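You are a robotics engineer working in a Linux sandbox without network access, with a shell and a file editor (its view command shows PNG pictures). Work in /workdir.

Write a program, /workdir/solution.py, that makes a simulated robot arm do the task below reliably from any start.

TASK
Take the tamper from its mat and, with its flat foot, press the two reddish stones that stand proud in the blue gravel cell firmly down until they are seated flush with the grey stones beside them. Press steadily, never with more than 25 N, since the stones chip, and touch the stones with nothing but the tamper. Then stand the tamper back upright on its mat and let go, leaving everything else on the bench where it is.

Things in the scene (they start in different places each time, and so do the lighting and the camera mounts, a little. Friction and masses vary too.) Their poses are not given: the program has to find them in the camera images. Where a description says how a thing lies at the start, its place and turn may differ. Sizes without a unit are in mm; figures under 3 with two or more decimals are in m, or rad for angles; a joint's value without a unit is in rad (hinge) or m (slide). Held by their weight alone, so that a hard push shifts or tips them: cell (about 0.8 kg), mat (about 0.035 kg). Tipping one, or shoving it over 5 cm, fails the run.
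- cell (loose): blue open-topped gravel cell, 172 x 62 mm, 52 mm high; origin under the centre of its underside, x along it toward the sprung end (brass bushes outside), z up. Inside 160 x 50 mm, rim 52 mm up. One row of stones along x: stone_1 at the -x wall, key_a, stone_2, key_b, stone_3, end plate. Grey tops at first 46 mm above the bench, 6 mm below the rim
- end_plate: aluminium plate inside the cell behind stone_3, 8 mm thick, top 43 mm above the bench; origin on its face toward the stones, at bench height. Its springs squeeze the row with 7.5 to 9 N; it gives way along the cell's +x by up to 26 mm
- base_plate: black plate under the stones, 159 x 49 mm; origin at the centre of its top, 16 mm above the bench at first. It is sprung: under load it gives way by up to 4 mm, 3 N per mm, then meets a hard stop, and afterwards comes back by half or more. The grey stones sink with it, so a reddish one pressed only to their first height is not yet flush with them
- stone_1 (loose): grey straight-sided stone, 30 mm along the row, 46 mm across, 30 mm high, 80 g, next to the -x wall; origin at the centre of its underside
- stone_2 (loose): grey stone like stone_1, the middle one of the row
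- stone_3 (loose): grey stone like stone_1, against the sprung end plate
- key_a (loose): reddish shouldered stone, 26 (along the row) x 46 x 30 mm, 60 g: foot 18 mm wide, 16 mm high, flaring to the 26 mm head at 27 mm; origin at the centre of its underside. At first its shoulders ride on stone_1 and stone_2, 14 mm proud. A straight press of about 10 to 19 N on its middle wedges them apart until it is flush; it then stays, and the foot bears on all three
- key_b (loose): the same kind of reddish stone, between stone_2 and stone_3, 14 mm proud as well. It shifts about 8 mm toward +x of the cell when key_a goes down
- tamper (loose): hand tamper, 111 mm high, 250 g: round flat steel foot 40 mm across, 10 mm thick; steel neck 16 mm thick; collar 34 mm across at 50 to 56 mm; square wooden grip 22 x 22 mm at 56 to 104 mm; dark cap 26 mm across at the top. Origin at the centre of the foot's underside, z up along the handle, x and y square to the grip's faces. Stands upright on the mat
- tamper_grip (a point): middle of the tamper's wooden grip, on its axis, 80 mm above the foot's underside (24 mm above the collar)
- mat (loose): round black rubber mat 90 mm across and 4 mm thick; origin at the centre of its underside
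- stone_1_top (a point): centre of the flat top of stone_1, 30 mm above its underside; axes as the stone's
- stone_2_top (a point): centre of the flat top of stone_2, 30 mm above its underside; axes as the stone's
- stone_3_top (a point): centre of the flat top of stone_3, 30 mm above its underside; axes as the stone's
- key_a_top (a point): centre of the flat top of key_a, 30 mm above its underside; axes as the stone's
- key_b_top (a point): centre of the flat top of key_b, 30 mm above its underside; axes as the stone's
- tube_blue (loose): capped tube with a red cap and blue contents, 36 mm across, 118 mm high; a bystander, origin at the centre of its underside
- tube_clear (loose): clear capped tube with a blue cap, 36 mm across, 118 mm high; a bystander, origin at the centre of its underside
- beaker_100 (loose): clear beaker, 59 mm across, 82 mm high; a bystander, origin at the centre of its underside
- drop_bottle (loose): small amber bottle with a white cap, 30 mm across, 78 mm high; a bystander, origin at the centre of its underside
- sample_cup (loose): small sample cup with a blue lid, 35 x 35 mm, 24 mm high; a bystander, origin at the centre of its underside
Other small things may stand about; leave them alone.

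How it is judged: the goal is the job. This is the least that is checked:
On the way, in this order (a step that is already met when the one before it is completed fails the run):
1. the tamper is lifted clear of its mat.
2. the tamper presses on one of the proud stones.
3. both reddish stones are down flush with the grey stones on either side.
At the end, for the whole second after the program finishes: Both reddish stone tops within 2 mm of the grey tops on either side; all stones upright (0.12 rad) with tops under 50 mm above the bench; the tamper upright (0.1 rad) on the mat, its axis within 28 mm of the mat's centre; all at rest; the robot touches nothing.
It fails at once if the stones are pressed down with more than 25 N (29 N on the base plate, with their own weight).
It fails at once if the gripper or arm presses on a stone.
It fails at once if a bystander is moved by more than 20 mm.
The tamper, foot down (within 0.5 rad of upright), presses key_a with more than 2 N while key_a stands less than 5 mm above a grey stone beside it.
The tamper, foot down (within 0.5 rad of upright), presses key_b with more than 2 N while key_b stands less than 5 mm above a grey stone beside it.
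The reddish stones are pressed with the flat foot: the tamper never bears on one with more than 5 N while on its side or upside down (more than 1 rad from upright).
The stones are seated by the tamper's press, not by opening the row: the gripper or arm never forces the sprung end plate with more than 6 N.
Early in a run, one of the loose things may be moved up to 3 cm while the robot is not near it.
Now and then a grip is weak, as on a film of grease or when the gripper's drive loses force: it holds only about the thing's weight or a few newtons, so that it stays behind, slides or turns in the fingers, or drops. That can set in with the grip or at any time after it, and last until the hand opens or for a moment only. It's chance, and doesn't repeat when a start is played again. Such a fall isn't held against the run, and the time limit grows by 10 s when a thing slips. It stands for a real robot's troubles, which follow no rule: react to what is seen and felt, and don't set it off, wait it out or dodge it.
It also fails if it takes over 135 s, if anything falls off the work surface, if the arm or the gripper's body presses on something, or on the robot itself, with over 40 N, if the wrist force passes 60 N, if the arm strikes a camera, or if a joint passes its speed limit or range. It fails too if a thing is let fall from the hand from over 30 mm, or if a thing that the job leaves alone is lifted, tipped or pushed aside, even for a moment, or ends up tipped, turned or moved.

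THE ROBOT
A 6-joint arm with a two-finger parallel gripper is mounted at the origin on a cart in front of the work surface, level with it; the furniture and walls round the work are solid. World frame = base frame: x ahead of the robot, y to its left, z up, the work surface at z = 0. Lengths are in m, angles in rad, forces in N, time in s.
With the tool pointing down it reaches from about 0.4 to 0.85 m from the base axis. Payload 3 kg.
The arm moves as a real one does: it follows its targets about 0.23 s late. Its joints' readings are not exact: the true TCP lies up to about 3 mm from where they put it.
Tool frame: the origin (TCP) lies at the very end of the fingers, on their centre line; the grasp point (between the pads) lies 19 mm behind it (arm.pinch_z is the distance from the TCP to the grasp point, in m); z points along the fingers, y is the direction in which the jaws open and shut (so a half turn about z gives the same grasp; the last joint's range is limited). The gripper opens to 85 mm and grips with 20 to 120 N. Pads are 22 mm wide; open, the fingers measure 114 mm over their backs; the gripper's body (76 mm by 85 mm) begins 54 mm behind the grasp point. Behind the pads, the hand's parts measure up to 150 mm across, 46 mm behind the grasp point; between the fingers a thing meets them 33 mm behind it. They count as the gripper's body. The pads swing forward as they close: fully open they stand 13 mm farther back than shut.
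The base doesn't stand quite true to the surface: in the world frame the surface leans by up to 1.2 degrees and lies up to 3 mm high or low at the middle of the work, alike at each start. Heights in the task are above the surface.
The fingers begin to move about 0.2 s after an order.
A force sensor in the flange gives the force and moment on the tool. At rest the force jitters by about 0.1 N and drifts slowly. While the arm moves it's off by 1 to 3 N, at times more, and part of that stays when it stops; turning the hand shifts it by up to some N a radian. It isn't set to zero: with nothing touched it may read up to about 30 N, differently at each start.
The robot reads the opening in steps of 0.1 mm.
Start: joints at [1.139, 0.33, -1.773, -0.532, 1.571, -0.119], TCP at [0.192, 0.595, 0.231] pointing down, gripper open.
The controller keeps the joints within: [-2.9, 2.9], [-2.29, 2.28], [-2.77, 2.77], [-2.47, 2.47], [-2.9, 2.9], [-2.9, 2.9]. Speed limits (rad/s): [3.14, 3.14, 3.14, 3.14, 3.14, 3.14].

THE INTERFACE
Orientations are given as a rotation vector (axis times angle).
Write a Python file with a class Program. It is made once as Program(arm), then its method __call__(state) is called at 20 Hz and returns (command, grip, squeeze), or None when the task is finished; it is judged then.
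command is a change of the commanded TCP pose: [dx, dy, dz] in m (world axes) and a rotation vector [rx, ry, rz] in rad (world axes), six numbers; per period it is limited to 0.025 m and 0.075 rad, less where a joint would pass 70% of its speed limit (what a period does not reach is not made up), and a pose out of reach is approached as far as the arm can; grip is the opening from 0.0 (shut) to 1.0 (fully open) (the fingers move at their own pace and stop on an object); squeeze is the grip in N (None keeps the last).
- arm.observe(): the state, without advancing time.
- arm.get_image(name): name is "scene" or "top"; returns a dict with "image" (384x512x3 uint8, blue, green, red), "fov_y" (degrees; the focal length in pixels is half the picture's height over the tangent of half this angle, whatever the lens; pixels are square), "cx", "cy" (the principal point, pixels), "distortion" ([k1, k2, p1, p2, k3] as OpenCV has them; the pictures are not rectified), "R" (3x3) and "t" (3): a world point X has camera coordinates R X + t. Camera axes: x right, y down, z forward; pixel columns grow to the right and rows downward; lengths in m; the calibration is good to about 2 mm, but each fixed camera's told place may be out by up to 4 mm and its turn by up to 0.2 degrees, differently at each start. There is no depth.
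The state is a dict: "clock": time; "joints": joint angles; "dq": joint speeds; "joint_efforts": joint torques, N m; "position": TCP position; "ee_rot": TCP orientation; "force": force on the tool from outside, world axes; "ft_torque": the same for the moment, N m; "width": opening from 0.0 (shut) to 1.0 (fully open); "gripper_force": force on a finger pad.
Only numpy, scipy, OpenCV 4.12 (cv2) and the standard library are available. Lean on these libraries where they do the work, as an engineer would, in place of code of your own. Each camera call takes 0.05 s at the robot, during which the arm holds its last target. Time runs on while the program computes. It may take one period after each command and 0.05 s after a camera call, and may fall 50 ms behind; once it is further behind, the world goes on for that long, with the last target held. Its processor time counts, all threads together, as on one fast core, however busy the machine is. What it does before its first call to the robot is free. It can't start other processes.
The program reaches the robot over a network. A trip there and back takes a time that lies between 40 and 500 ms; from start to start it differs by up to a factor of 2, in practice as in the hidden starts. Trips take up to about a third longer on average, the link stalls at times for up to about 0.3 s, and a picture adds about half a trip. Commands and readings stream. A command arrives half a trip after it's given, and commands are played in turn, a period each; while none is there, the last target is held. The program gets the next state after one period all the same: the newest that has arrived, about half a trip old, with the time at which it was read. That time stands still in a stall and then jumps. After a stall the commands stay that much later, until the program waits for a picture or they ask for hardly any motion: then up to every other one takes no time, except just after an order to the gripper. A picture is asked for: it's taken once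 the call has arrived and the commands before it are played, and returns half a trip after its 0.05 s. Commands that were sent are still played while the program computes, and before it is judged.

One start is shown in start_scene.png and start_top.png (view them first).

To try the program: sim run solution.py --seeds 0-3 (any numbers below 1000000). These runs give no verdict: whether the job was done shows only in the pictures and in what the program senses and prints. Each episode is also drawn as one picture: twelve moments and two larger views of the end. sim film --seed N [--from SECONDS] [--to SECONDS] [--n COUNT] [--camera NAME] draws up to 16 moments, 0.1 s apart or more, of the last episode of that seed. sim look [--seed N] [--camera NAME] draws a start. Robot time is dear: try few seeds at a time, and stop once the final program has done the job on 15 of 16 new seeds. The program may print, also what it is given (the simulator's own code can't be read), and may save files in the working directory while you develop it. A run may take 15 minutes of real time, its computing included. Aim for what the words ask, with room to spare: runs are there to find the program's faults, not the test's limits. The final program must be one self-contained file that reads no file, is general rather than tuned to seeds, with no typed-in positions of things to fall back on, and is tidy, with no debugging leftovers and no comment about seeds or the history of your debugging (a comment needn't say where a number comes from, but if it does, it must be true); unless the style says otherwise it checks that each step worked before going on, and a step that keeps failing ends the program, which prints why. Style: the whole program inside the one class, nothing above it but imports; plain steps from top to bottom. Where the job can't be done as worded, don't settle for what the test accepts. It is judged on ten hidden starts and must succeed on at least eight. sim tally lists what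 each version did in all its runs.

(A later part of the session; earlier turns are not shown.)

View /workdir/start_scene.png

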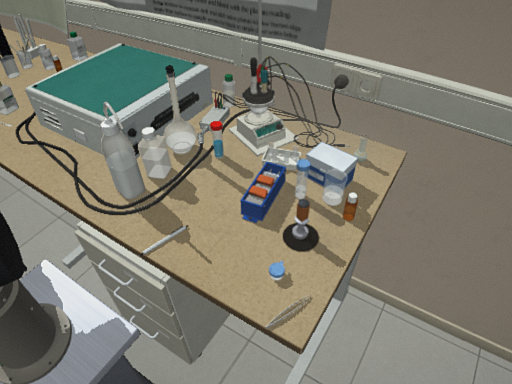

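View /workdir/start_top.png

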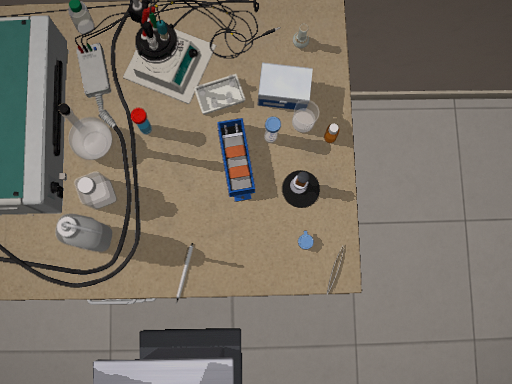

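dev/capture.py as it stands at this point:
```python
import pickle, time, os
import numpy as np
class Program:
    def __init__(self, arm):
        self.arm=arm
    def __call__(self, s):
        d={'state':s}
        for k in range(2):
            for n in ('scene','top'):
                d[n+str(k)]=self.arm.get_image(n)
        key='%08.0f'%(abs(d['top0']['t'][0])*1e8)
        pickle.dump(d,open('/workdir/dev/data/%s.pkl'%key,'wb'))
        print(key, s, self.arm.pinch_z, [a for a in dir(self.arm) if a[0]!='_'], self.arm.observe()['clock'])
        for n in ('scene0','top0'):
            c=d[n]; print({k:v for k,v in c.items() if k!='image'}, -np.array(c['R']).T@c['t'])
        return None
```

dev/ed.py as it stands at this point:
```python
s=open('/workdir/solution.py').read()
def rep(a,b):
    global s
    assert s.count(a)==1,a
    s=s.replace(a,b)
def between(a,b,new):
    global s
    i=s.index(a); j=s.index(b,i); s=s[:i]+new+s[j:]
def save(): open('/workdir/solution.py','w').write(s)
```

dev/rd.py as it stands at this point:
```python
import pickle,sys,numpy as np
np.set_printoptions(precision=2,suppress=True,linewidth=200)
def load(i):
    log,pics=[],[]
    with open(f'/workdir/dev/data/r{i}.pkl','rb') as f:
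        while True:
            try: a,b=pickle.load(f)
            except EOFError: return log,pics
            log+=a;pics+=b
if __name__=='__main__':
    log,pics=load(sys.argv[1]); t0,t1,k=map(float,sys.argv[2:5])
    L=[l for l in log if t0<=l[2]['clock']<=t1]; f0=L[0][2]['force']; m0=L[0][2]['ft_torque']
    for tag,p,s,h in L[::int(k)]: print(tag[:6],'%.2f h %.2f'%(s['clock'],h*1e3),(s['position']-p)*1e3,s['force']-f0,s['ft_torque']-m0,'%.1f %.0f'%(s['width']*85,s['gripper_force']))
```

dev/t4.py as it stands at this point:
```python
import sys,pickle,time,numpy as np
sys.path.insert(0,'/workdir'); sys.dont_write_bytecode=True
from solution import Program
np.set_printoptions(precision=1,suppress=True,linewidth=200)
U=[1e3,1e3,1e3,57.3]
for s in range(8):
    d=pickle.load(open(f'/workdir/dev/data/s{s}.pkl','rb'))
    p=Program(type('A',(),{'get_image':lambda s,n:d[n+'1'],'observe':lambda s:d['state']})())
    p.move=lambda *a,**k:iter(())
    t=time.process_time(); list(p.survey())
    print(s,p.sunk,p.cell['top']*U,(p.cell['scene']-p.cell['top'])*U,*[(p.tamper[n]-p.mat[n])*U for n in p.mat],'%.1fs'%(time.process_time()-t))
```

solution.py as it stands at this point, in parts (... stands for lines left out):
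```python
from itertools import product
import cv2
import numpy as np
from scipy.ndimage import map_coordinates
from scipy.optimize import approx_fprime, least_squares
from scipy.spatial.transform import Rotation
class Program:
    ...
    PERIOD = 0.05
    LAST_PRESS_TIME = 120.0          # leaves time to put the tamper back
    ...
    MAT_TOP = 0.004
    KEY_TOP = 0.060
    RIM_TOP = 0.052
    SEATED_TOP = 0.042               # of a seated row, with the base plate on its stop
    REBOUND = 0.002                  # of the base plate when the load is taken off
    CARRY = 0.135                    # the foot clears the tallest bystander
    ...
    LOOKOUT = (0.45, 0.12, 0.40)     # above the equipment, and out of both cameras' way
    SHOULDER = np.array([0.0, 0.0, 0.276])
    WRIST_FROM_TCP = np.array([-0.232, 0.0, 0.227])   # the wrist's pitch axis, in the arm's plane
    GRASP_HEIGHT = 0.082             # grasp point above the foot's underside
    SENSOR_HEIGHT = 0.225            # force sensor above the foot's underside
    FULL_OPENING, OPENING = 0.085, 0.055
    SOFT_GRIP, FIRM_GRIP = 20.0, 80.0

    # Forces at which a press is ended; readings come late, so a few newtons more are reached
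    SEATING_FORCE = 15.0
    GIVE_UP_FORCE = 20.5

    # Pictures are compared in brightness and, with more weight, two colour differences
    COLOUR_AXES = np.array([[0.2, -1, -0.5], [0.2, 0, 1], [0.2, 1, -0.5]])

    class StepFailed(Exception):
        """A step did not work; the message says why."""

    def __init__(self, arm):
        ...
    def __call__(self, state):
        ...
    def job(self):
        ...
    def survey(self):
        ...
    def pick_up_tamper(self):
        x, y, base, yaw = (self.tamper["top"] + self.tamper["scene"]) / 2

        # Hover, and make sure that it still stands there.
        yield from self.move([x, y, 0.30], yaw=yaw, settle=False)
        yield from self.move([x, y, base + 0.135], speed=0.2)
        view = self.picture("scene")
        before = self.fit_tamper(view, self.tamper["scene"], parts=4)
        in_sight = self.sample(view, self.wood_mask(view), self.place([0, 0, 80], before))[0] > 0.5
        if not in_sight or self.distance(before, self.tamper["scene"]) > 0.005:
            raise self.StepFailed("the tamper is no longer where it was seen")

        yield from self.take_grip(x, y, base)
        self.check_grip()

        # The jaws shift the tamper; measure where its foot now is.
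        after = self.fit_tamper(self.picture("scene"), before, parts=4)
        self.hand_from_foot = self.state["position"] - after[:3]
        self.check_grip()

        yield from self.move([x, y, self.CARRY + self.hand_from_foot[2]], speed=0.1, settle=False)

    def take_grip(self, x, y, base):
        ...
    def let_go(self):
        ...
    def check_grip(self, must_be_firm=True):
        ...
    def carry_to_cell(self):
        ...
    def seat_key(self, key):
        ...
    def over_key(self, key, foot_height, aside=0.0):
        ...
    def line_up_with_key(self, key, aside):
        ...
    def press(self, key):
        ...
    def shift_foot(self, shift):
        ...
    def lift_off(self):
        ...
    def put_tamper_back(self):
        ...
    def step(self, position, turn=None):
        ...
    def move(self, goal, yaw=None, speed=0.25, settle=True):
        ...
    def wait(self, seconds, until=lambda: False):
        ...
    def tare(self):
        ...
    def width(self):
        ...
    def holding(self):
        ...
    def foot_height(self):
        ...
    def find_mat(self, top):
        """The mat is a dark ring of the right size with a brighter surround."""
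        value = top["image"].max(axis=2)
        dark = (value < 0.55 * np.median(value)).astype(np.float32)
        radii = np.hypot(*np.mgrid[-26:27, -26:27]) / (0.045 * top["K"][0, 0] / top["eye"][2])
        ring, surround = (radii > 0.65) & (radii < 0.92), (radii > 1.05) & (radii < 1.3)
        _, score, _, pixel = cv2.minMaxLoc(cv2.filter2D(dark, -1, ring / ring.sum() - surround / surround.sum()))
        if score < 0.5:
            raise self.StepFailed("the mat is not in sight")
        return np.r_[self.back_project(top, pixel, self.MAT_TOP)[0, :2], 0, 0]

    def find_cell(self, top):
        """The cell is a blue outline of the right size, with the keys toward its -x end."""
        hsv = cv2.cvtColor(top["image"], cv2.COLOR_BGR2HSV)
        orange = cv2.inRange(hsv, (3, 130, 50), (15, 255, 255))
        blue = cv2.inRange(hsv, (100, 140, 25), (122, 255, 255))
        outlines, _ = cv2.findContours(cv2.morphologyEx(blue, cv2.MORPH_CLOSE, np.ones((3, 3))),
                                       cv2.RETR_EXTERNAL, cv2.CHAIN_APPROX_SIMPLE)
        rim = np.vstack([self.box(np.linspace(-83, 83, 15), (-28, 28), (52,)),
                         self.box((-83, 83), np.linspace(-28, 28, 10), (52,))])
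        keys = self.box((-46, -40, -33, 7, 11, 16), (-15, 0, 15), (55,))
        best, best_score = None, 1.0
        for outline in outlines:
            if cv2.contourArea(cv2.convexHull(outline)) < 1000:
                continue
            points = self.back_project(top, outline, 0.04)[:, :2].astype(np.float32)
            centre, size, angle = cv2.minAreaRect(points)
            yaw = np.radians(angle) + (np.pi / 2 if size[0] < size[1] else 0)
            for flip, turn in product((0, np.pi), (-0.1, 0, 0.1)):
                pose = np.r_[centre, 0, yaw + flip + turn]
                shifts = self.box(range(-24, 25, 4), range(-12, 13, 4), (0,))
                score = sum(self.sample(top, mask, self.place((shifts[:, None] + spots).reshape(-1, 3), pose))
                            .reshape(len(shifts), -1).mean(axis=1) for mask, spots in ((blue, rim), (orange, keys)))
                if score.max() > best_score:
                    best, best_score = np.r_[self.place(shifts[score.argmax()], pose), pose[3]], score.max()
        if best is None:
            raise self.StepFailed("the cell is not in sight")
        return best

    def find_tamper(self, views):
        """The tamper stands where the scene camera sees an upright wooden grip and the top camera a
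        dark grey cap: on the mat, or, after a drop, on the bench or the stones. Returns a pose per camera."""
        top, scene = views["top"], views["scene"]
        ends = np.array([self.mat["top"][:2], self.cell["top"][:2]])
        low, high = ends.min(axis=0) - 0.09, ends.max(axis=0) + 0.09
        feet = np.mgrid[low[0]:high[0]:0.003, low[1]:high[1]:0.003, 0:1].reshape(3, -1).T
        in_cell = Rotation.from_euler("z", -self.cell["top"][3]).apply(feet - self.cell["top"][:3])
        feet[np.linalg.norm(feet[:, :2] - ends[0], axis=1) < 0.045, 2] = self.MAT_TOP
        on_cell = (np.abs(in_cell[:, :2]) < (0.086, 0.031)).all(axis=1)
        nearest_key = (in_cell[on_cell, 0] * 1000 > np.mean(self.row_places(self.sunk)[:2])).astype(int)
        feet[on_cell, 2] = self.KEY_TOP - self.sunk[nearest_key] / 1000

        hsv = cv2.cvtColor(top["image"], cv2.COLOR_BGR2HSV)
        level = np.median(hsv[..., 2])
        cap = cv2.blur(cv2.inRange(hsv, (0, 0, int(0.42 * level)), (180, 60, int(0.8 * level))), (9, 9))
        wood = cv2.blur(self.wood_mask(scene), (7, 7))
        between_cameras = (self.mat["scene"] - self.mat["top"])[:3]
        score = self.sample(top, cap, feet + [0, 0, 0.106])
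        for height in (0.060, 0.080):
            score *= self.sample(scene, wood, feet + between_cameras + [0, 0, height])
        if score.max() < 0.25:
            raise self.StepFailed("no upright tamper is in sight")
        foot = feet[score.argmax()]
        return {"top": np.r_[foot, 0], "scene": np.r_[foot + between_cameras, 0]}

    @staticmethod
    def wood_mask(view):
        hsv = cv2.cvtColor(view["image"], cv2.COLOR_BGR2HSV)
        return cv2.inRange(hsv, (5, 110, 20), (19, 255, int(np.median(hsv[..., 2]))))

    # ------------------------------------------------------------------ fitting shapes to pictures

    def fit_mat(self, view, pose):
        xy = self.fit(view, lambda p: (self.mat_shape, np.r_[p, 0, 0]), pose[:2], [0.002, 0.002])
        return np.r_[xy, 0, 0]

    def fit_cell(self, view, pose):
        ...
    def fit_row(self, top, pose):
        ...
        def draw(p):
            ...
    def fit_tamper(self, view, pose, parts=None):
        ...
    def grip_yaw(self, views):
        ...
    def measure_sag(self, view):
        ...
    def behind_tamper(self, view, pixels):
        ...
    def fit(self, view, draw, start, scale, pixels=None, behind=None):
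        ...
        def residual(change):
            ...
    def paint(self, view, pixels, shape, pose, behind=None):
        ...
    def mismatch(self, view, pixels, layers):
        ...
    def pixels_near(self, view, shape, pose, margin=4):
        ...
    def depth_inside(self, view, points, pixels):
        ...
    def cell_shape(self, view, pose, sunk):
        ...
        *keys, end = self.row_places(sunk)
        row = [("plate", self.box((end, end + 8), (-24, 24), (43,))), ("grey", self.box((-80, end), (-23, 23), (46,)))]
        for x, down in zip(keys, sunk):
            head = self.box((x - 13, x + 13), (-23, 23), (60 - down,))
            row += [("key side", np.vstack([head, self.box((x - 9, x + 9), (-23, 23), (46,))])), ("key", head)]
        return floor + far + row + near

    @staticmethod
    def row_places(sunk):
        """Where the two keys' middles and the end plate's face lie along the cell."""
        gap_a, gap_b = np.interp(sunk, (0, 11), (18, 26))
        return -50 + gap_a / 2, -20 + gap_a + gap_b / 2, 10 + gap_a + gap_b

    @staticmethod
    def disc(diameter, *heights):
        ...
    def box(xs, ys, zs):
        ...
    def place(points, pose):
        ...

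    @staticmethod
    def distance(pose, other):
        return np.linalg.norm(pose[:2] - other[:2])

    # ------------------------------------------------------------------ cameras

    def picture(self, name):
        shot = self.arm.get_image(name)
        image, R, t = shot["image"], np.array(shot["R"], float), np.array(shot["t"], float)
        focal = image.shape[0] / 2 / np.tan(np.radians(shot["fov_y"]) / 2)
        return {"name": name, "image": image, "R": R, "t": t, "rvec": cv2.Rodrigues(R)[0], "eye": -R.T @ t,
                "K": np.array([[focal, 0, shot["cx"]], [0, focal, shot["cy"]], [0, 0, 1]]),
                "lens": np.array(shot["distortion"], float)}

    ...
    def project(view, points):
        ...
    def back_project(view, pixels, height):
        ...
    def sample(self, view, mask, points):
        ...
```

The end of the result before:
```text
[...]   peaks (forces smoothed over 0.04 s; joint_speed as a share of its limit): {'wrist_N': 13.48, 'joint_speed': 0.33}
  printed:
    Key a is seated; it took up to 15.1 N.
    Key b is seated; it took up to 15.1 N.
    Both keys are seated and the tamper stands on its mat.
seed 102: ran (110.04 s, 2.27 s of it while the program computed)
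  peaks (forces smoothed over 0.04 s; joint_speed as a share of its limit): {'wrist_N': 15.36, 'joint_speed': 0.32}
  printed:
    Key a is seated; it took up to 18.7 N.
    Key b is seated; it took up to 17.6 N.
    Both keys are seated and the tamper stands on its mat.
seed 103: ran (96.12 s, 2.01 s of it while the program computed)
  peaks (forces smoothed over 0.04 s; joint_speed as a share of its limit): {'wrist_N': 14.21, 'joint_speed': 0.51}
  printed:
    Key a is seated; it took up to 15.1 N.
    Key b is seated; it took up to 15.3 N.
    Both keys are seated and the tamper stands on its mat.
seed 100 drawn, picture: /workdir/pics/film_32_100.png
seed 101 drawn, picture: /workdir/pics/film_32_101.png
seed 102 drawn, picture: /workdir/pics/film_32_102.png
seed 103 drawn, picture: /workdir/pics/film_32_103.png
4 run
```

```bash
cd /workdir; rm -f dev/data/[0-9]*.pkl; sim run dev/capture.py --seeds 100,8-18 | grep -E '^seed|^    [0-9]{8}' | cut -c1-14 | paste - - | awk '{gsub(":","",$2); print $2,$(NF-1)}' | while read s k; do mv dev/data/$k.pkl dev/data/s$s.pkl; done; ls dev/data; cd dev; python3 - <<'E'
import pickle,cv2,numpy as np
A=[cv2.resize(pickle.load(open(f'data/s{s}.pkl','rb'))['top1']['image'][70:300,140:370],None,fx=2,fy=2) for s in [100,*range(8,19)]]
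cv2.imwrite('z.png',np.vstack([np.hstack(A[i:i+4]) for i in (0,4,8)]))
E
```

View /workdir/dev/z.png

```text
exp.pkl
exp1.pkl
r177732.pkl
r182829.pkl
r184941.pkl
r186423.pkl
r186479.pkl
r190767.pkl
r208504.pkl
r213732.pkl
s0.pkl
s1.pkl
s10.pkl
s100.pkl
s11.pkl
s12.pkl
s13.pkl
s14.pkl
s15.pkl
s16.pkl
s17.pkl
s18.pkl
s2.pkl
s3.pkl
s4.pkl
s5.pkl
s6.pkl
s7.pkl
s8.pkl
s9.pkl
```

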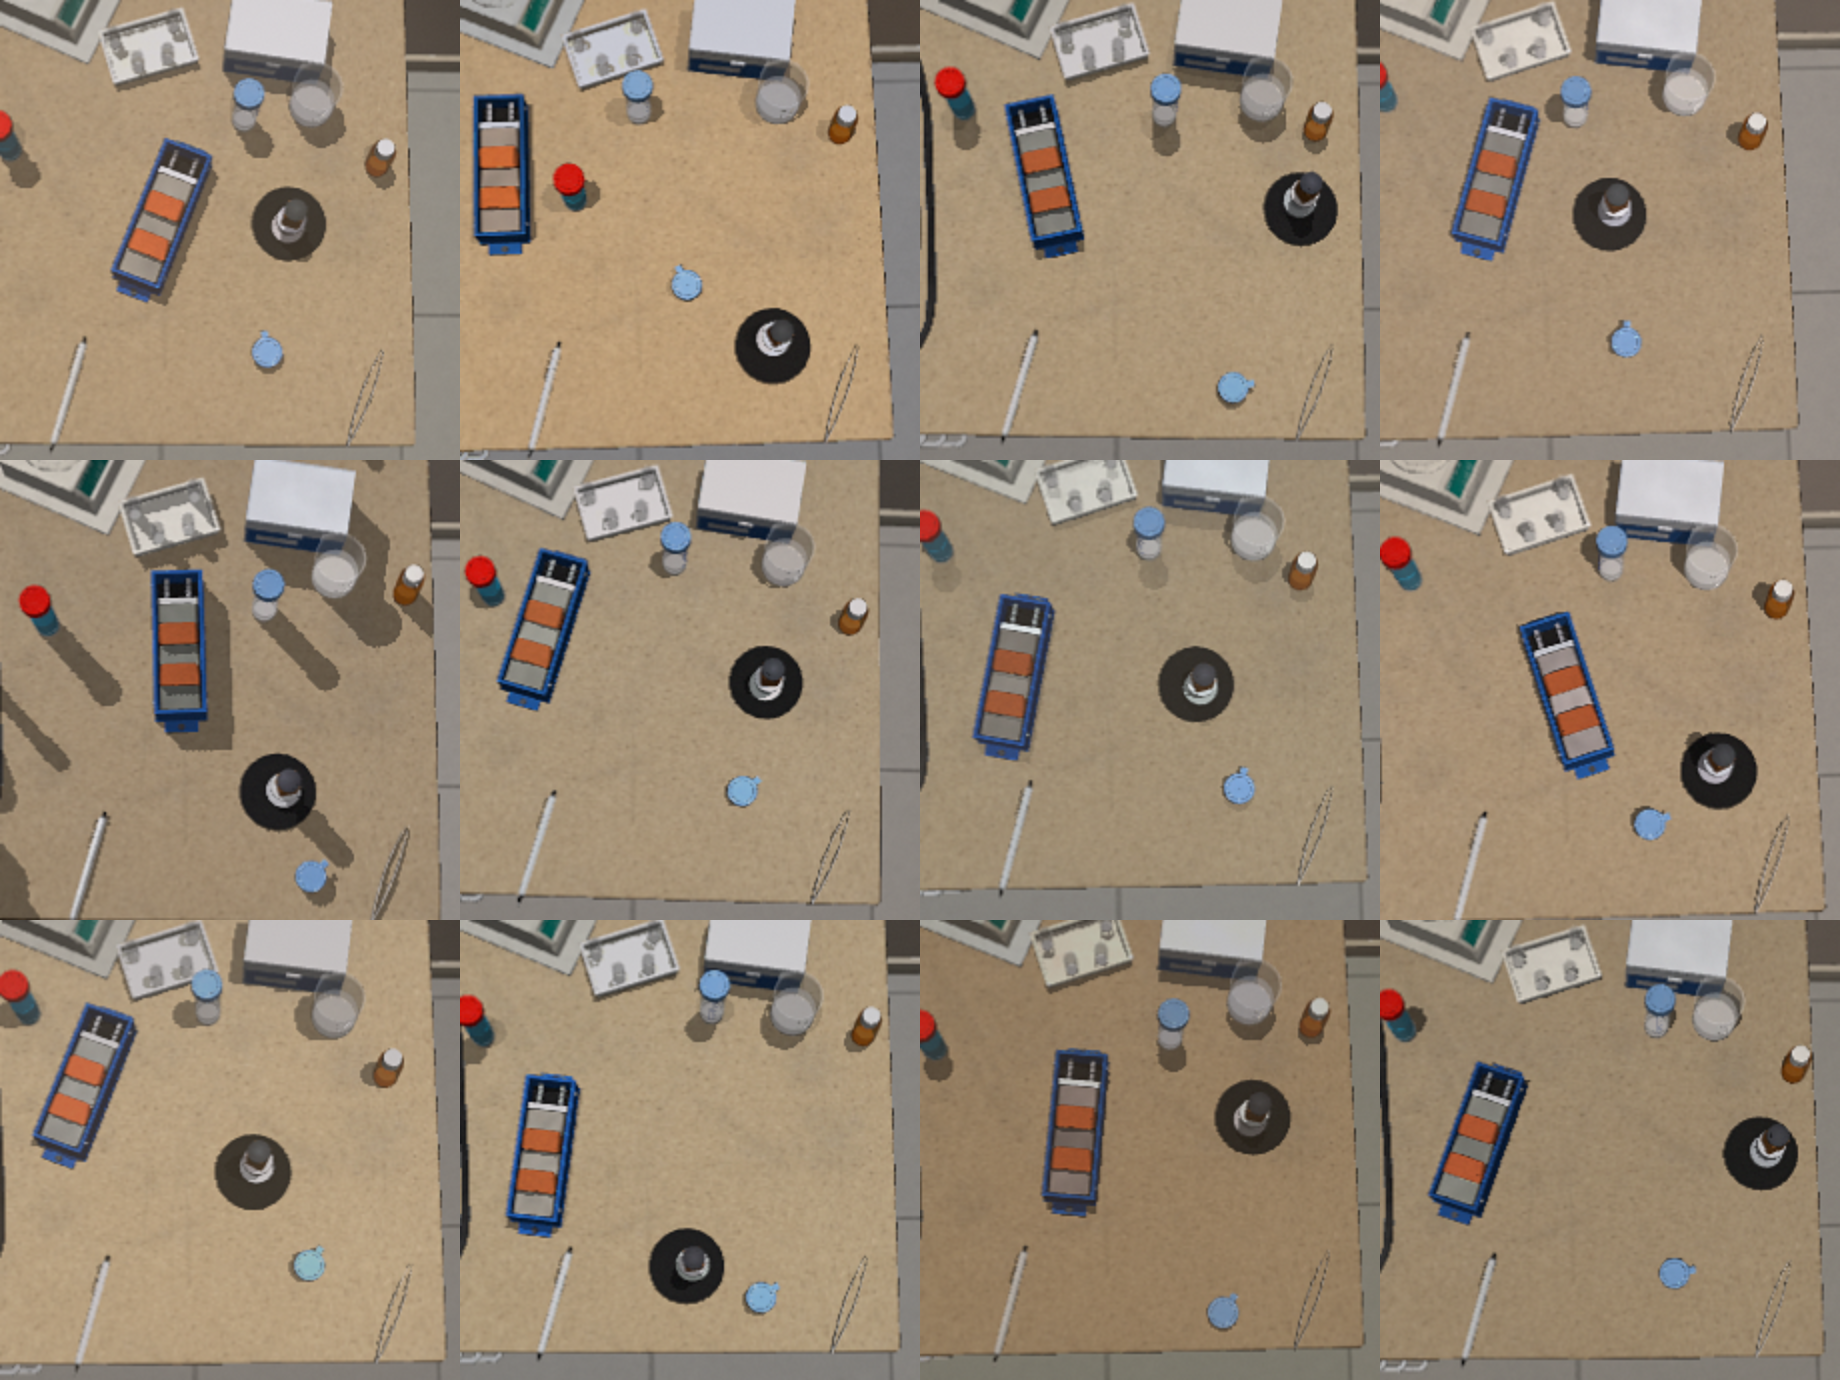

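```bash
cd /workdir/dev; python3 - <<'E'
from ed import *
rep('''        focal = image''','''        haze = np.percentile(cv2.blur(image, (3, 3))[::2, ::2], 0.3, axis=(0, 1))
        image = cv2.subtract(image, (*haze, 0))
        focal = image''')
rep("(100, 140, 25), (122","(100, 115, 20), (124")
rep("orange = cv2.inRange(hsv, (3, 130, 50), (15,","orange = cv2.inRange(hsv, (2, 150, 40), (15,")
save()
E
cat > t6.py <<'E'
import sys,pickle,time,numpy as np
from multiprocessing import Pool
src=open('/workdir/solution.py').read()
src=src.replace("        if score < 0.5:","        self.sc=[score]\n        if score < 0.5:").replace("        if best is None:","        self.sc+=[best_score]\n        if best is None:").replace("        if score.max() < 0.","        self.sc+=[score.max()]\n        if score.max() < 0.")
exec(src)
np.set_printoptions(precision=1,suppress=True,linewidth=200)
U=[1e3,1e3,1e3,57.3]
def one(s):
    d=pickle.load(open(f'/workdir/dev/data/s{s}.pkl','rb')); out=''
    for i,(g,h,gam) in enumerate((((1,1,1),0,1),((.7,.7,.7),(30,36,42),1),((.62,.7,.78),0,1.15),((1.25,1.15,1.05),0,.87))):
        def get(_,n): return dict(d[n+'1'],image=np.clip(255*(d[n+'1']['image']/255)**gam*g+h,0,255).astype(np.uint8))
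        p=Program(type('A',(),{'get_image':get,'observe':lambda s:d['state']})())
        p.move=lambda *a,**k:iter(())
        try: list(p.survey())
        except p.StepFailed as e: out+=f' FAIL{i} {e} {np.round(p.sc,2).tolist()}'; continue
        dm=p.mat['scene']-p.mat['top']; v=np.r_[p.cell['scene'][:2]*1e3,p.tamper['scene']*U,p.tamper['top']*U]
        if i==0: v0=v; out+=f"{s} {p.sunk} dcell {((p.cell['scene']-p.cell['top']-dm)*U)[[0,1,3]]} dtamp {((p.tamper['scene']-p.tamper['top']-dm)*U)[:2]}"
        out+=' | '+' '.join('%.2f'%x for x in p.sc)+' d%.1f'%np.abs(v-v0).max()
    return out
for o in Pool(4).map(one,[*range(19),100]): print(o)
E
OMP_NUM_THREADS=1 python3 t6.py
```

```text
multiprocessing.pool.RemoteTraceback: 
"""
Traceback (most recent call last):
  File "/workdir/dev/t6.py", line 18, in one
    out+=' | '+' '.join('%.2f'%x for x in p.sc)+' d%.1f'%np.abs(v-v0).max()
                                                                  ^^
UnboundLocalError: cannot access local variable 'v0' where it is not associated with a value
"""

The above exception was the direct cause of the following exception:

Traceback (most recent call last):
  File "/workdir/dev/t6.py", line 20, in <module>
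    for o in Pool(4).map(one,[*range(19),100]): print(o)
             ~~~~~~~~~~~^^^^^^^^^^^^^^^^^^^^^^
UnboundLocalError: cannot access local variable 'v0' where it is not associated with a value
```

```bash
cd /workdir/dev; sed -i "s/; out=''/; out=''; v0=0/; s/f' FAIL{i}/f' s{s} FAIL{i}/" t6.py; OMP_NUM_THREADS=1 python3 t6.py
```

```text
0 [0.  0.6] dcell [1.5 1.1 0.6] dtamp [1.1 0.1] | 1.00 1.97 0.83 d0.0 | 1.00 1.97 0.83 d0.0 | 1.00 1.97 0.36 d0.2 | 1.00 1.97 0.79 d87.0
1 [0.  0.7] dcell [ 0.2 -0.2  0.6] dtamp [ 0.1 -0.2] | 1.00 1.92 0.85 d0.0 | 1.00 1.92 0.85 d0.0 | 1.00 1.90 0.39 d0.1 | 1.00 1.99 0.40 d0.1
2 [0.  0.2] dcell [-1.5 -0.6  0.6] dtamp [0.1 0. ] | 0.94 1.97 0.82 d0.0 | 0.94 1.96 0.79 d0.0 | 0.92 1.94 0.37 d3.0 s2 FAIL3 no upright tamper is in sight [0.94, 1.99, 0.13]
3 [0.  0.4] dcell [-2.1 -1.4  0.9] dtamp [ 1.6 -0.1] | 1.00 1.94 0.70 d0.0 | 1.00 1.93 0.76 d0.0 s3 FAIL2 no upright tamper is in sight [1.0, 1.89, 0.09] | 0.99 1.97 0.36 d0.6
4 [0.  0.3] dcell [-2.7  1.9  0.9] dtamp [1.2 0.3] | 1.00 1.97 0.88 d0.0 | 1.00 1.93 0.88 d0.0 | 1.00 1.81 0.87 d0.2 | 0.96 1.98 0.86 d0.1
5 [0.  0.2] dcell [-0.7  1.7  1. ] dtamp [0.4 0. ] | 1.00 1.92 0.80 d0.0 | 1.00 1.93 0.80 d0.0 | 1.00 1.89 0.58 d0.2 | 1.00 1.95 0.80 d0.6
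6 [0. 1.] dcell [-1.   0.7  0.8] dtamp [ 1.4 -0. ] | 0.97 1.86 0.87 d0.0 | 0.97 1.85 0.87 d0.0 | 0.99 1.80 0.87 d0.2 | 0.95 1.86 0.83 d0.1
7 [0.  0.4] dcell [-0.5 -0.5  0.4] dtamp [0.5 0.1] | 1.00 1.97 0.84 d0.0 | 1.00 1.94 0.80 d0.0 | 1.00 1.91 0.44 d0.3 | 1.00 1.99 0.59 d0.3
8 [0.  0.6] dcell [0.4 1.8 0.4] dtamp [0.3 0.4] | 1.00 1.93 0.80 d0.0 | 1.00 1.92 0.82 d0.1 | 1.00 1.91 0.38 d0.3 | 1.00 1.97 0.82 d3.0
9 [0. 1.] dcell [-0.3  1.3  1. ] dtamp [2.  0.6] | 0.97 1.95 0.83 d0.0 | 0.96 1.95 0.85 d0.0 | 0.99 1.93 0.39 d3.0 | 0.91 1.97 0.61 d0.1
10 [0.  0.5] dcell [0.6 1.3 0.8] dtamp [2.1 0.9] | 1.00 1.98 0.79 d0.0 | 1.00 1.98 0.79 d0.0 | 1.00 1.95 0.66 d0.1 | 0.98 1.98 0.79 d3.0
11 [0.  0.7] dcell [0.5 0.3 0.8] dtamp [0.9 0.4] | 1.00 1.98 0.76 d0.0 | 1.00 1.98 0.83 d0.1 | 1.00 1.95 0.39 d3.0 | 1.00 1.98 0.57 d0.2
12 [0.  0.6] dcell [-1.2  0.2  0.7] dtamp [0.3 0. ] | 1.00 1.93 0.69 d0.0 | 1.00 1.92 0.56 d0.0 s12 FAIL2 no upright tamper is in sight [1.0, 1.86, 0.16] | 1.00 1.94 0.67 d0.8
13 [0.  0.5] dcell [-0.6  0.5  0.7] dtamp [1.3 0.3] | 1.00 1.96 0.72 d0.0 | 1.00 1.97 0.79 d0.0 s13 FAIL2 no upright tamper is in sight [1.0, 1.9, 0.2] s13 FAIL3 no upright tamper is in sight [1.0, 1.98, 0.04]
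14 [0.  0.6] dcell [ 0.8 -0.5  0.5] dtamp [1.4 0.3] | 0.99 1.97 0.51 d0.0 | 0.99 1.97 0.59 d0.1 s14 FAIL2 no upright tamper is in sight [0.99, 1.96, 0.03] | 0.99 2.00 0.70 d3.0
15 [0.  1.1] dcell [1.5 1.2 0.8] dtamp [0.4 0.3] | 0.99 1.85 0.80 d0.0 | 0.99 1.79 0.82 d0.0 | 1.00 1.77 0.74 d0.2 | 0.98 1.88 0.77 d0.2
16 [0.  0.4] dcell [0.1 0.2 0.7] dtamp [-0.1 -0.3] | 1.00 1.96 0.74 d0.0 | 1.00 1.94 0.76 d0.0 | 1.00 1.90 0.36 d3.0 | 1.00 1.98 0.81 d0.2
 s17 FAIL0 no upright tamper is in sight [1.0, 1.87, 0.2] | 1.00 1.86 0.29 d559.3 s17 FAIL2 no upright tamper is in sight [1.0, 1.82, 0.03] | 1.00 1.90 0.68 d559.5
18 [0. 0.] dcell [-0.3  0.9  0.7] dtamp [0.3 0. ] | 1.00 1.95 0.71 d0.0 | 1.00 1.93 0.71 d0.0 s18 FAIL2 no upright tamper is in sight [1.0, 1.86, 0.07] | 0.98 1.95 0.68 d0.2
100 [0.  0.2] dcell [-0.6  0.5  0.4] dtamp [2.2 0.3] | 1.00 1.89 0.58 d0.0 | 1.00 1.88 0.50 d0.0 s100 FAIL2 no upright tamper is in sight [1.0, 1.81, 0.16] | 1.00 1.90 0.67 d0.3
```

```bash
cd /workdir/dev; python3 - <<'E'
from ed import *
rep('''        image = cv2.subtract(image, (*haze, 0))
''','''        image = cv2.subtract(image, (*haze, 0))
        image = cv2.transform(image, np.diag(100 / np.array(cv2.mean(image)[:3])))
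''')
rep('''    def picture(self, name):
''','''    def picture(self, name):
        """A picture with its calibration; haze, colour cast and exposure are evened out."""
''')
save()
E
cat > t7.py <<'E'
exec(open('t6.py').read().split('def one')[0].replace("exec(src)","exec(src.replace('score.max() < 0.25','score.max() < 0').replace('        image = cv2.transform','        #')); Old=Program; exec(src)"))
R={}
for s in [*range(19),100]:
    d=pickle.load(open(f'/workdir/dev/data/s{s}.pkl','rb'))
    o=Old(type('A',(),{'get_image':lambda _,n:d[n+'1'],'observe':lambda s:d['state']})()); o.move=lambda *a,**k:iter(()); list(o.survey())
    for i,(g,h,gam) in enumerate((((1,1,1),0,1),((.62,.7,.78),0,1.15),((1.25,1.15,1.05),0,.87))):
        def get(_,n): return dict(d[n+'1'],image=np.clip(255*(d[n+'1']['image']/255)**gam*g+h,0,255).astype(np.uint8))
        p=Program(type('A',(),{'get_image':get,'observe':lambda s:d['state']})()); V={n:p.picture(n) for n in('top','scene')}
        for k,n,pose,pt in (('wood','scene',o.tamper,[0,0,72]),('cap','top',o.tamper,[0,0,108]),('mat','top',o.mat,[-36,0,4]),('bench','top',o.mat,[-55,0,0]),('benchS','scene',o.mat,[-30,-50,0]),('shadowS','scene',o.cell,[0,-38,0]),('shadow','top',o.cell,[0,-42,0]),('key','top',o.cell,[-41,0,60]),('rim','top',o.cell,[-84,0,40])):
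            x,y=p.project(V[n],p.place(pt,pose[n]))[0].round().astype(int); c=cv2.blur(V[n]['image'],(3,3))[y:y+1,x:x+1]
            R.setdefault(k,[]).append([*cv2.cvtColor(c,cv2.COLOR_BGR2HSV)[0,0],int(c[0,0,2])-int(c[0,0,0])])
for k,v in R.items(): print(k,*np.percentile(v,[0,50,100],axis=0))
E
OMP_NUM_THREADS=1 python3 t7.py
```

```text
wood [ 11. 159.  29.  26.] [ 13. 211.  55.  42.] [ 15. 242.  77.  58.]
cap [107.  39.  53. -23.] [114.   60.   67.5 -16. ] [120.  81.  78. -10.]
mat [ 0. 16.  9. -3.] [135.  51.  15.   0.] [170. 153.  35.   9.]
bench [ 16.  37. 118.  18.] [ 18.   50.  132.   25.5] [ 20.  71. 158.  42.]
benchS [17. 39. 67. 19.] [ 19.  55. 153.  32.] [ 21.  76. 182.  44.]
shadowS [17. 41. 59. 16.] [ 18.5  56.  146.   31. ] [ 22.  78. 182.  42.]
shadow [15. 38. 58. 12.] [ 19.  49. 131.  25.] [ 21.  76. 158.  35.]
key [  8. 167. 122.  86.] [  9.  188.  139.5 103. ] [ 12. 210. 177. 146.]
rim [108. 166.  44. -99.] [110.  233.5  75.5 -61. ] [115. 250. 106. -38.]
```

```bash
cd /workdir/dev; python3 - <<'E'
from ed import *
between('        value = top["image"].max',"        radii =",'''        dark = self.colour_mask(top, "black").astype(np.float32) / 255
''')
between('        hsv = cv2.cvtColor(top["image"], cv2.COLOR_BGR2HSV)\n        orange',"        outlines, _",'''        orange, blue = self.colour_mask(top, "orange"), self.colour_mask(top, "blue")
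''')
between('        hsv = cv2.cvtColor(top["image"], cv2.COLOR_BGR2HSV)\n        level',"        between_cameras =",'''        cap = cv2.blur(self.colour_mask(top, "dark grey"), (9, 9))
        wood = cv2.blur(self.colour_mask(scene, "wood"), (7, 7))
''')
between("    @staticmethod\n    def wood_mask","    # ------------------------------------------------------------------ fitting",'''    def colour_mask(self, view, colour):
        return cv2.inRange(cv2.cvtColor(view["image"], cv2.COLOR_BGR2HSV), *self.HSV_RANGES[colour])

''')
rep('in_sight = self.sample(view, self.wood_mask(view),','in_sight = self.sample(view, self.colour_mask(view, "wood"),')
rep("    # Pictures are compared",'''    HSV_RANGES = {"black": ((0, 0, 0), (180, 255, 48)), "dark grey": ((90, 15, 42), (140, 120, 95)),
                  "orange": ((3, 130, 35), (16, 255, 255)), "wood": ((9, 120, 15), (19, 255, 115)),
                  "blue": ((100, 135, 20), (124, 255, 255))}

    # Pictures are compared''')
save()
E
OMP_NUM_THREADS=1 python3 t6.py
cat > t8.py <<'E'
exec(open('t6.py').read().split('def one')[0]); from rd import load
import glob
for f in sorted(glob.glob('data/r*.pkl')):
    log,pics=load(f[6:-4]); S=[p[2] for p in pics if p[0]=='survey']
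    class A:
        def observe(s): return log[0][2]
        def get_image(s,n):
            v=S.pop(0); return dict(image=v['image'],R=v['R'],t=v['t'],cx=v['K'][0,2],cy=v['K'][1,2],distortion=v['lens'],fov_y=np.degrees(2*np.arctan(192/v['K'][0,0])))
    p=Program(A()); p.move=lambda *a,**k:iter(())
    while S: list(p.survey()); print(f,np.round(p.sc,2).tolist(),p.sunk,(p.tamper['top']-p.mat['top'])*U)
E
OMP_NUM_THREADS=1 python3 t8.py
```

```text
0 [0.  0.6] dcell [1.5 1.1 0.5] dtamp [1.1 0.1] | 1.00 1.97 0.89 d0.0 | 1.00 1.97 0.89 d0.0 | 1.00 1.97 0.89 d0.1 | 1.00 1.97 0.89 d87.0
1 [0.  0.6] dcell [ 0.2 -0.2  0.6] dtamp [ 0.1 -0.2] | 1.00 1.97 0.87 d0.0 | 1.00 1.96 0.87 d0.0 | 1.00 1.99 0.87 d3.0 | 1.00 1.92 0.87 d0.1
2 [0.  0.4] dcell [-1.4 -0.6  0.6] dtamp [0.2 0.1] | 1.00 1.97 0.88 d0.0 | 1.00 1.97 0.88 d0.0 | 1.00 1.99 0.87 d0.1 | 1.00 1.96 0.89 d0.1
3 [0.  0.4] dcell [-1.9 -1.3  0.8] dtamp [ 1.6 -0.1] | 0.91 1.94 0.81 d0.0 | 0.90 1.94 0.79 d0.0 | 0.94 1.96 0.72 d0.6 | 0.89 1.93 0.81 d0.6
4 [0.  0.3] dcell [-2.7  1.8  0.9] dtamp [1.2 0.2] | 0.95 1.97 0.86 d0.0 | 0.95 1.97 0.86 d0.0 | 0.96 1.95 0.86 d0.2 | 0.95 1.97 0.87 d0.2
5 [0.  0.2] dcell [-0.7  1.7  1. ] dtamp [0.6 0.1] | 1.00 1.94 0.79 d0.0 | 1.00 1.94 0.79 d0.0 | 1.00 1.95 0.76 d0.2 | 1.00 1.93 0.79 d3.0
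6 [0.  0.9] dcell [-1.   0.6  0.8] dtamp [ 1.4 -0.1] | 0.94 1.85 0.84 d0.0 | 0.94 1.85 0.84 d0.0 | 0.95 1.85 0.85 d0.2 | 0.94 1.84 0.84 d0.1
7 [0.  0.4] dcell [-0.4 -0.4  0.3] dtamp [0.6 0.2] | 1.00 1.99 0.81 d0.0 | 1.00 1.97 0.81 d0.0 | 1.00 1.97 0.77 d0.2 | 1.00 1.96 0.83 d0.4
8 [0.  0.6] dcell [0.5 1.8 0.6] dtamp [0.3 0.4] | 0.99 1.93 0.79 d0.0 | 0.99 1.94 0.79 d0.0 | 1.00 1.96 0.78 d0.1 | 0.99 1.94 0.79 d3.0
9 [0.  0.8] dcell [-0.2  1.3  0.9] dtamp [2.1 0.6] | 0.87 1.97 0.78 d0.0 | 0.87 1.97 0.79 d0.0 | 0.88 1.97 0.81 d0.0 | 0.87 1.95 0.78 d0.0
10 [0.  0.4] dcell [0.6 1.4 0.7] dtamp [2.1 1. ] | 0.94 1.98 0.80 d0.0 | 0.95 1.98 0.80 d0.0 | 0.95 1.98 0.79 d0.0 | 0.94 1.98 0.81 d3.0
11 [0.  0.6] dcell [0.4 0.3 0.7] dtamp [0.9 0.3] | 1.00 1.98 0.78 d0.0 | 1.00 1.98 0.78 d0.0 | 1.00 1.98 0.78 d0.1 | 1.00 1.98 0.82 d0.1
12 [0.  0.6] dcell [-1.2  0.3  0.7] dtamp [0.6 0.2] | 1.00 1.92 0.69 d0.0 | 1.00 1.92 0.71 d0.0 | 1.00 1.92 0.64 d0.1 | 1.00 1.93 0.71 d0.5
13 [0.  0.5] dcell [-0.6  0.5  0.7] dtamp [1.4 0.3] | 1.00 1.96 0.82 d0.0 | 1.00 1.96 0.78 d0.0 | 1.00 1.96 0.78 d0.3 | 1.00 1.96 0.84 d0.1
14 [0.  0.4] dcell [ 0.7 -0.3  0.5] dtamp [1.4 0.3] | 1.00 1.96 0.85 d0.0 | 1.00 1.97 0.85 d0.0 | 1.00 2.00 0.78 d0.1 | 1.00 1.97 0.86 d3.0
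15 [0. 1.] dcell [1.5 0.9 0.6] dtamp [0.5 0.3] | 0.95 1.83 0.80 d0.0 | 0.95 1.82 0.80 d0.0 | 0.95 1.85 0.76 d0.1 | 0.95 1.83 0.78 d0.2
16 [0.  0.4] dcell [0.2 0.2 0.7] dtamp [ 0.1 -0.3] | 1.00 1.96 0.82 d0.0 | 1.00 1.97 0.81 d0.0 | 1.00 1.97 0.79 d0.1 | 1.00 1.96 0.82 d0.1
17 [0.  0.1] dcell [-2.4 -0.2  1. ] dtamp [ 0.7 -0.4] | 1.00 1.89 0.86 d0.0 | 1.00 1.87 0.84 d0.0 | 1.00 1.89 0.76 d0.1 | 1.00 1.88 0.89 d3.0
18 [0. 0.] dcell [-0.4  0.7  0.5] dtamp [0.4 0.1] | 0.91 1.95 0.76 d0.0 | 0.91 1.95 0.76 d0.0 | 0.93 1.96 0.75 d0.4 | 0.90 1.95 0.77 d3.0
100 [0.  0.3] dcell [-0.4  0.6  0.3] dtamp [2.  0.4] | 1.00 1.89 0.62 d0.0 | 1.00 1.90 0.69 d0.0 | 1.00 1.89 0.66 d0.1 | 1.00 1.89 0.71 d0.1
data/r177732.pkl [1.0, 1.97, 0.89] [0.   0.44] [-7.43 -3.97  4.   16.24]
data/r177732.pkl [0.98, 1.97, 0.9] [14. 14.] [ 0.17  0.22  4.   16.21]
data/r182829.pkl [1.0, 1.97, 0.87] [0.   0.62] [-1.69  4.19  4.   80.03]
data/r182829.pkl [1.0, 1.98, 0.88] [14. 14.] [-1.6  -0.84  4.   79.56]
data/r184941.pkl [0.89, 1.94, 0.81] [0.  0.4] [ 2.46 -1.51  4.    8.26]
data/r184941.pkl [0.89, 1.94, 0.81] [0.   0.39] [ 2.45 -1.51  4.    8.26]
data/r184941.pkl [0.91, 1.91, 0.76] [10.6  13.15] [1.96 1.32 4.   8.54]
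data/r186423.pkl [1.0, 1.93, 0.79] [0.   0.19] [-8.75  3.43  4.   -1.43]
data/r186423.pkl [1.0, 1.92, 0.8] [10.61 14.  ] [3.85 1.44 4.   3.62]
data/r186479.pkl [0.95, 1.97, 0.87] [0.   0.32] [-5.29  0.52  4.   31.78]
data/r186479.pkl [0.89, 1.97, 0.84] [14. 14.] [ 1.32 -1.51  4.   31.42]
data/r190767.pkl [1.0, 1.96, 0.85] [0.   0.64] [-2.92  0.27  4.   15.6 ]
data/r190767.pkl [1.0, 1.9, 0.83] [10.75 14.  ] [-0.64  0.72  4.   15.54]
data/r208504.pkl [1.0, 1.98, 0.84] [0.  0.4] [-6.78  1.61  4.   39.94]
data/r208504.pkl [1.0, 1.47, 0.88] [8.41 2.07] [ -2.26 109.79  51.59  42.17]
data/r208504.pkl [0.98, 1.96, 0.91] [10.76 13.94] [ 1.65  2.58  4.   42.62]
data/r213732.pkl [0.94, 1.84, 0.82] [0.01 0.92] [-1.84  1.9   4.   -5.5 ]
data/r213732.pkl [0.9, 1.83, 0.83] [14. 14.] [ 0.71 -0.95  4.   -5.82]
```

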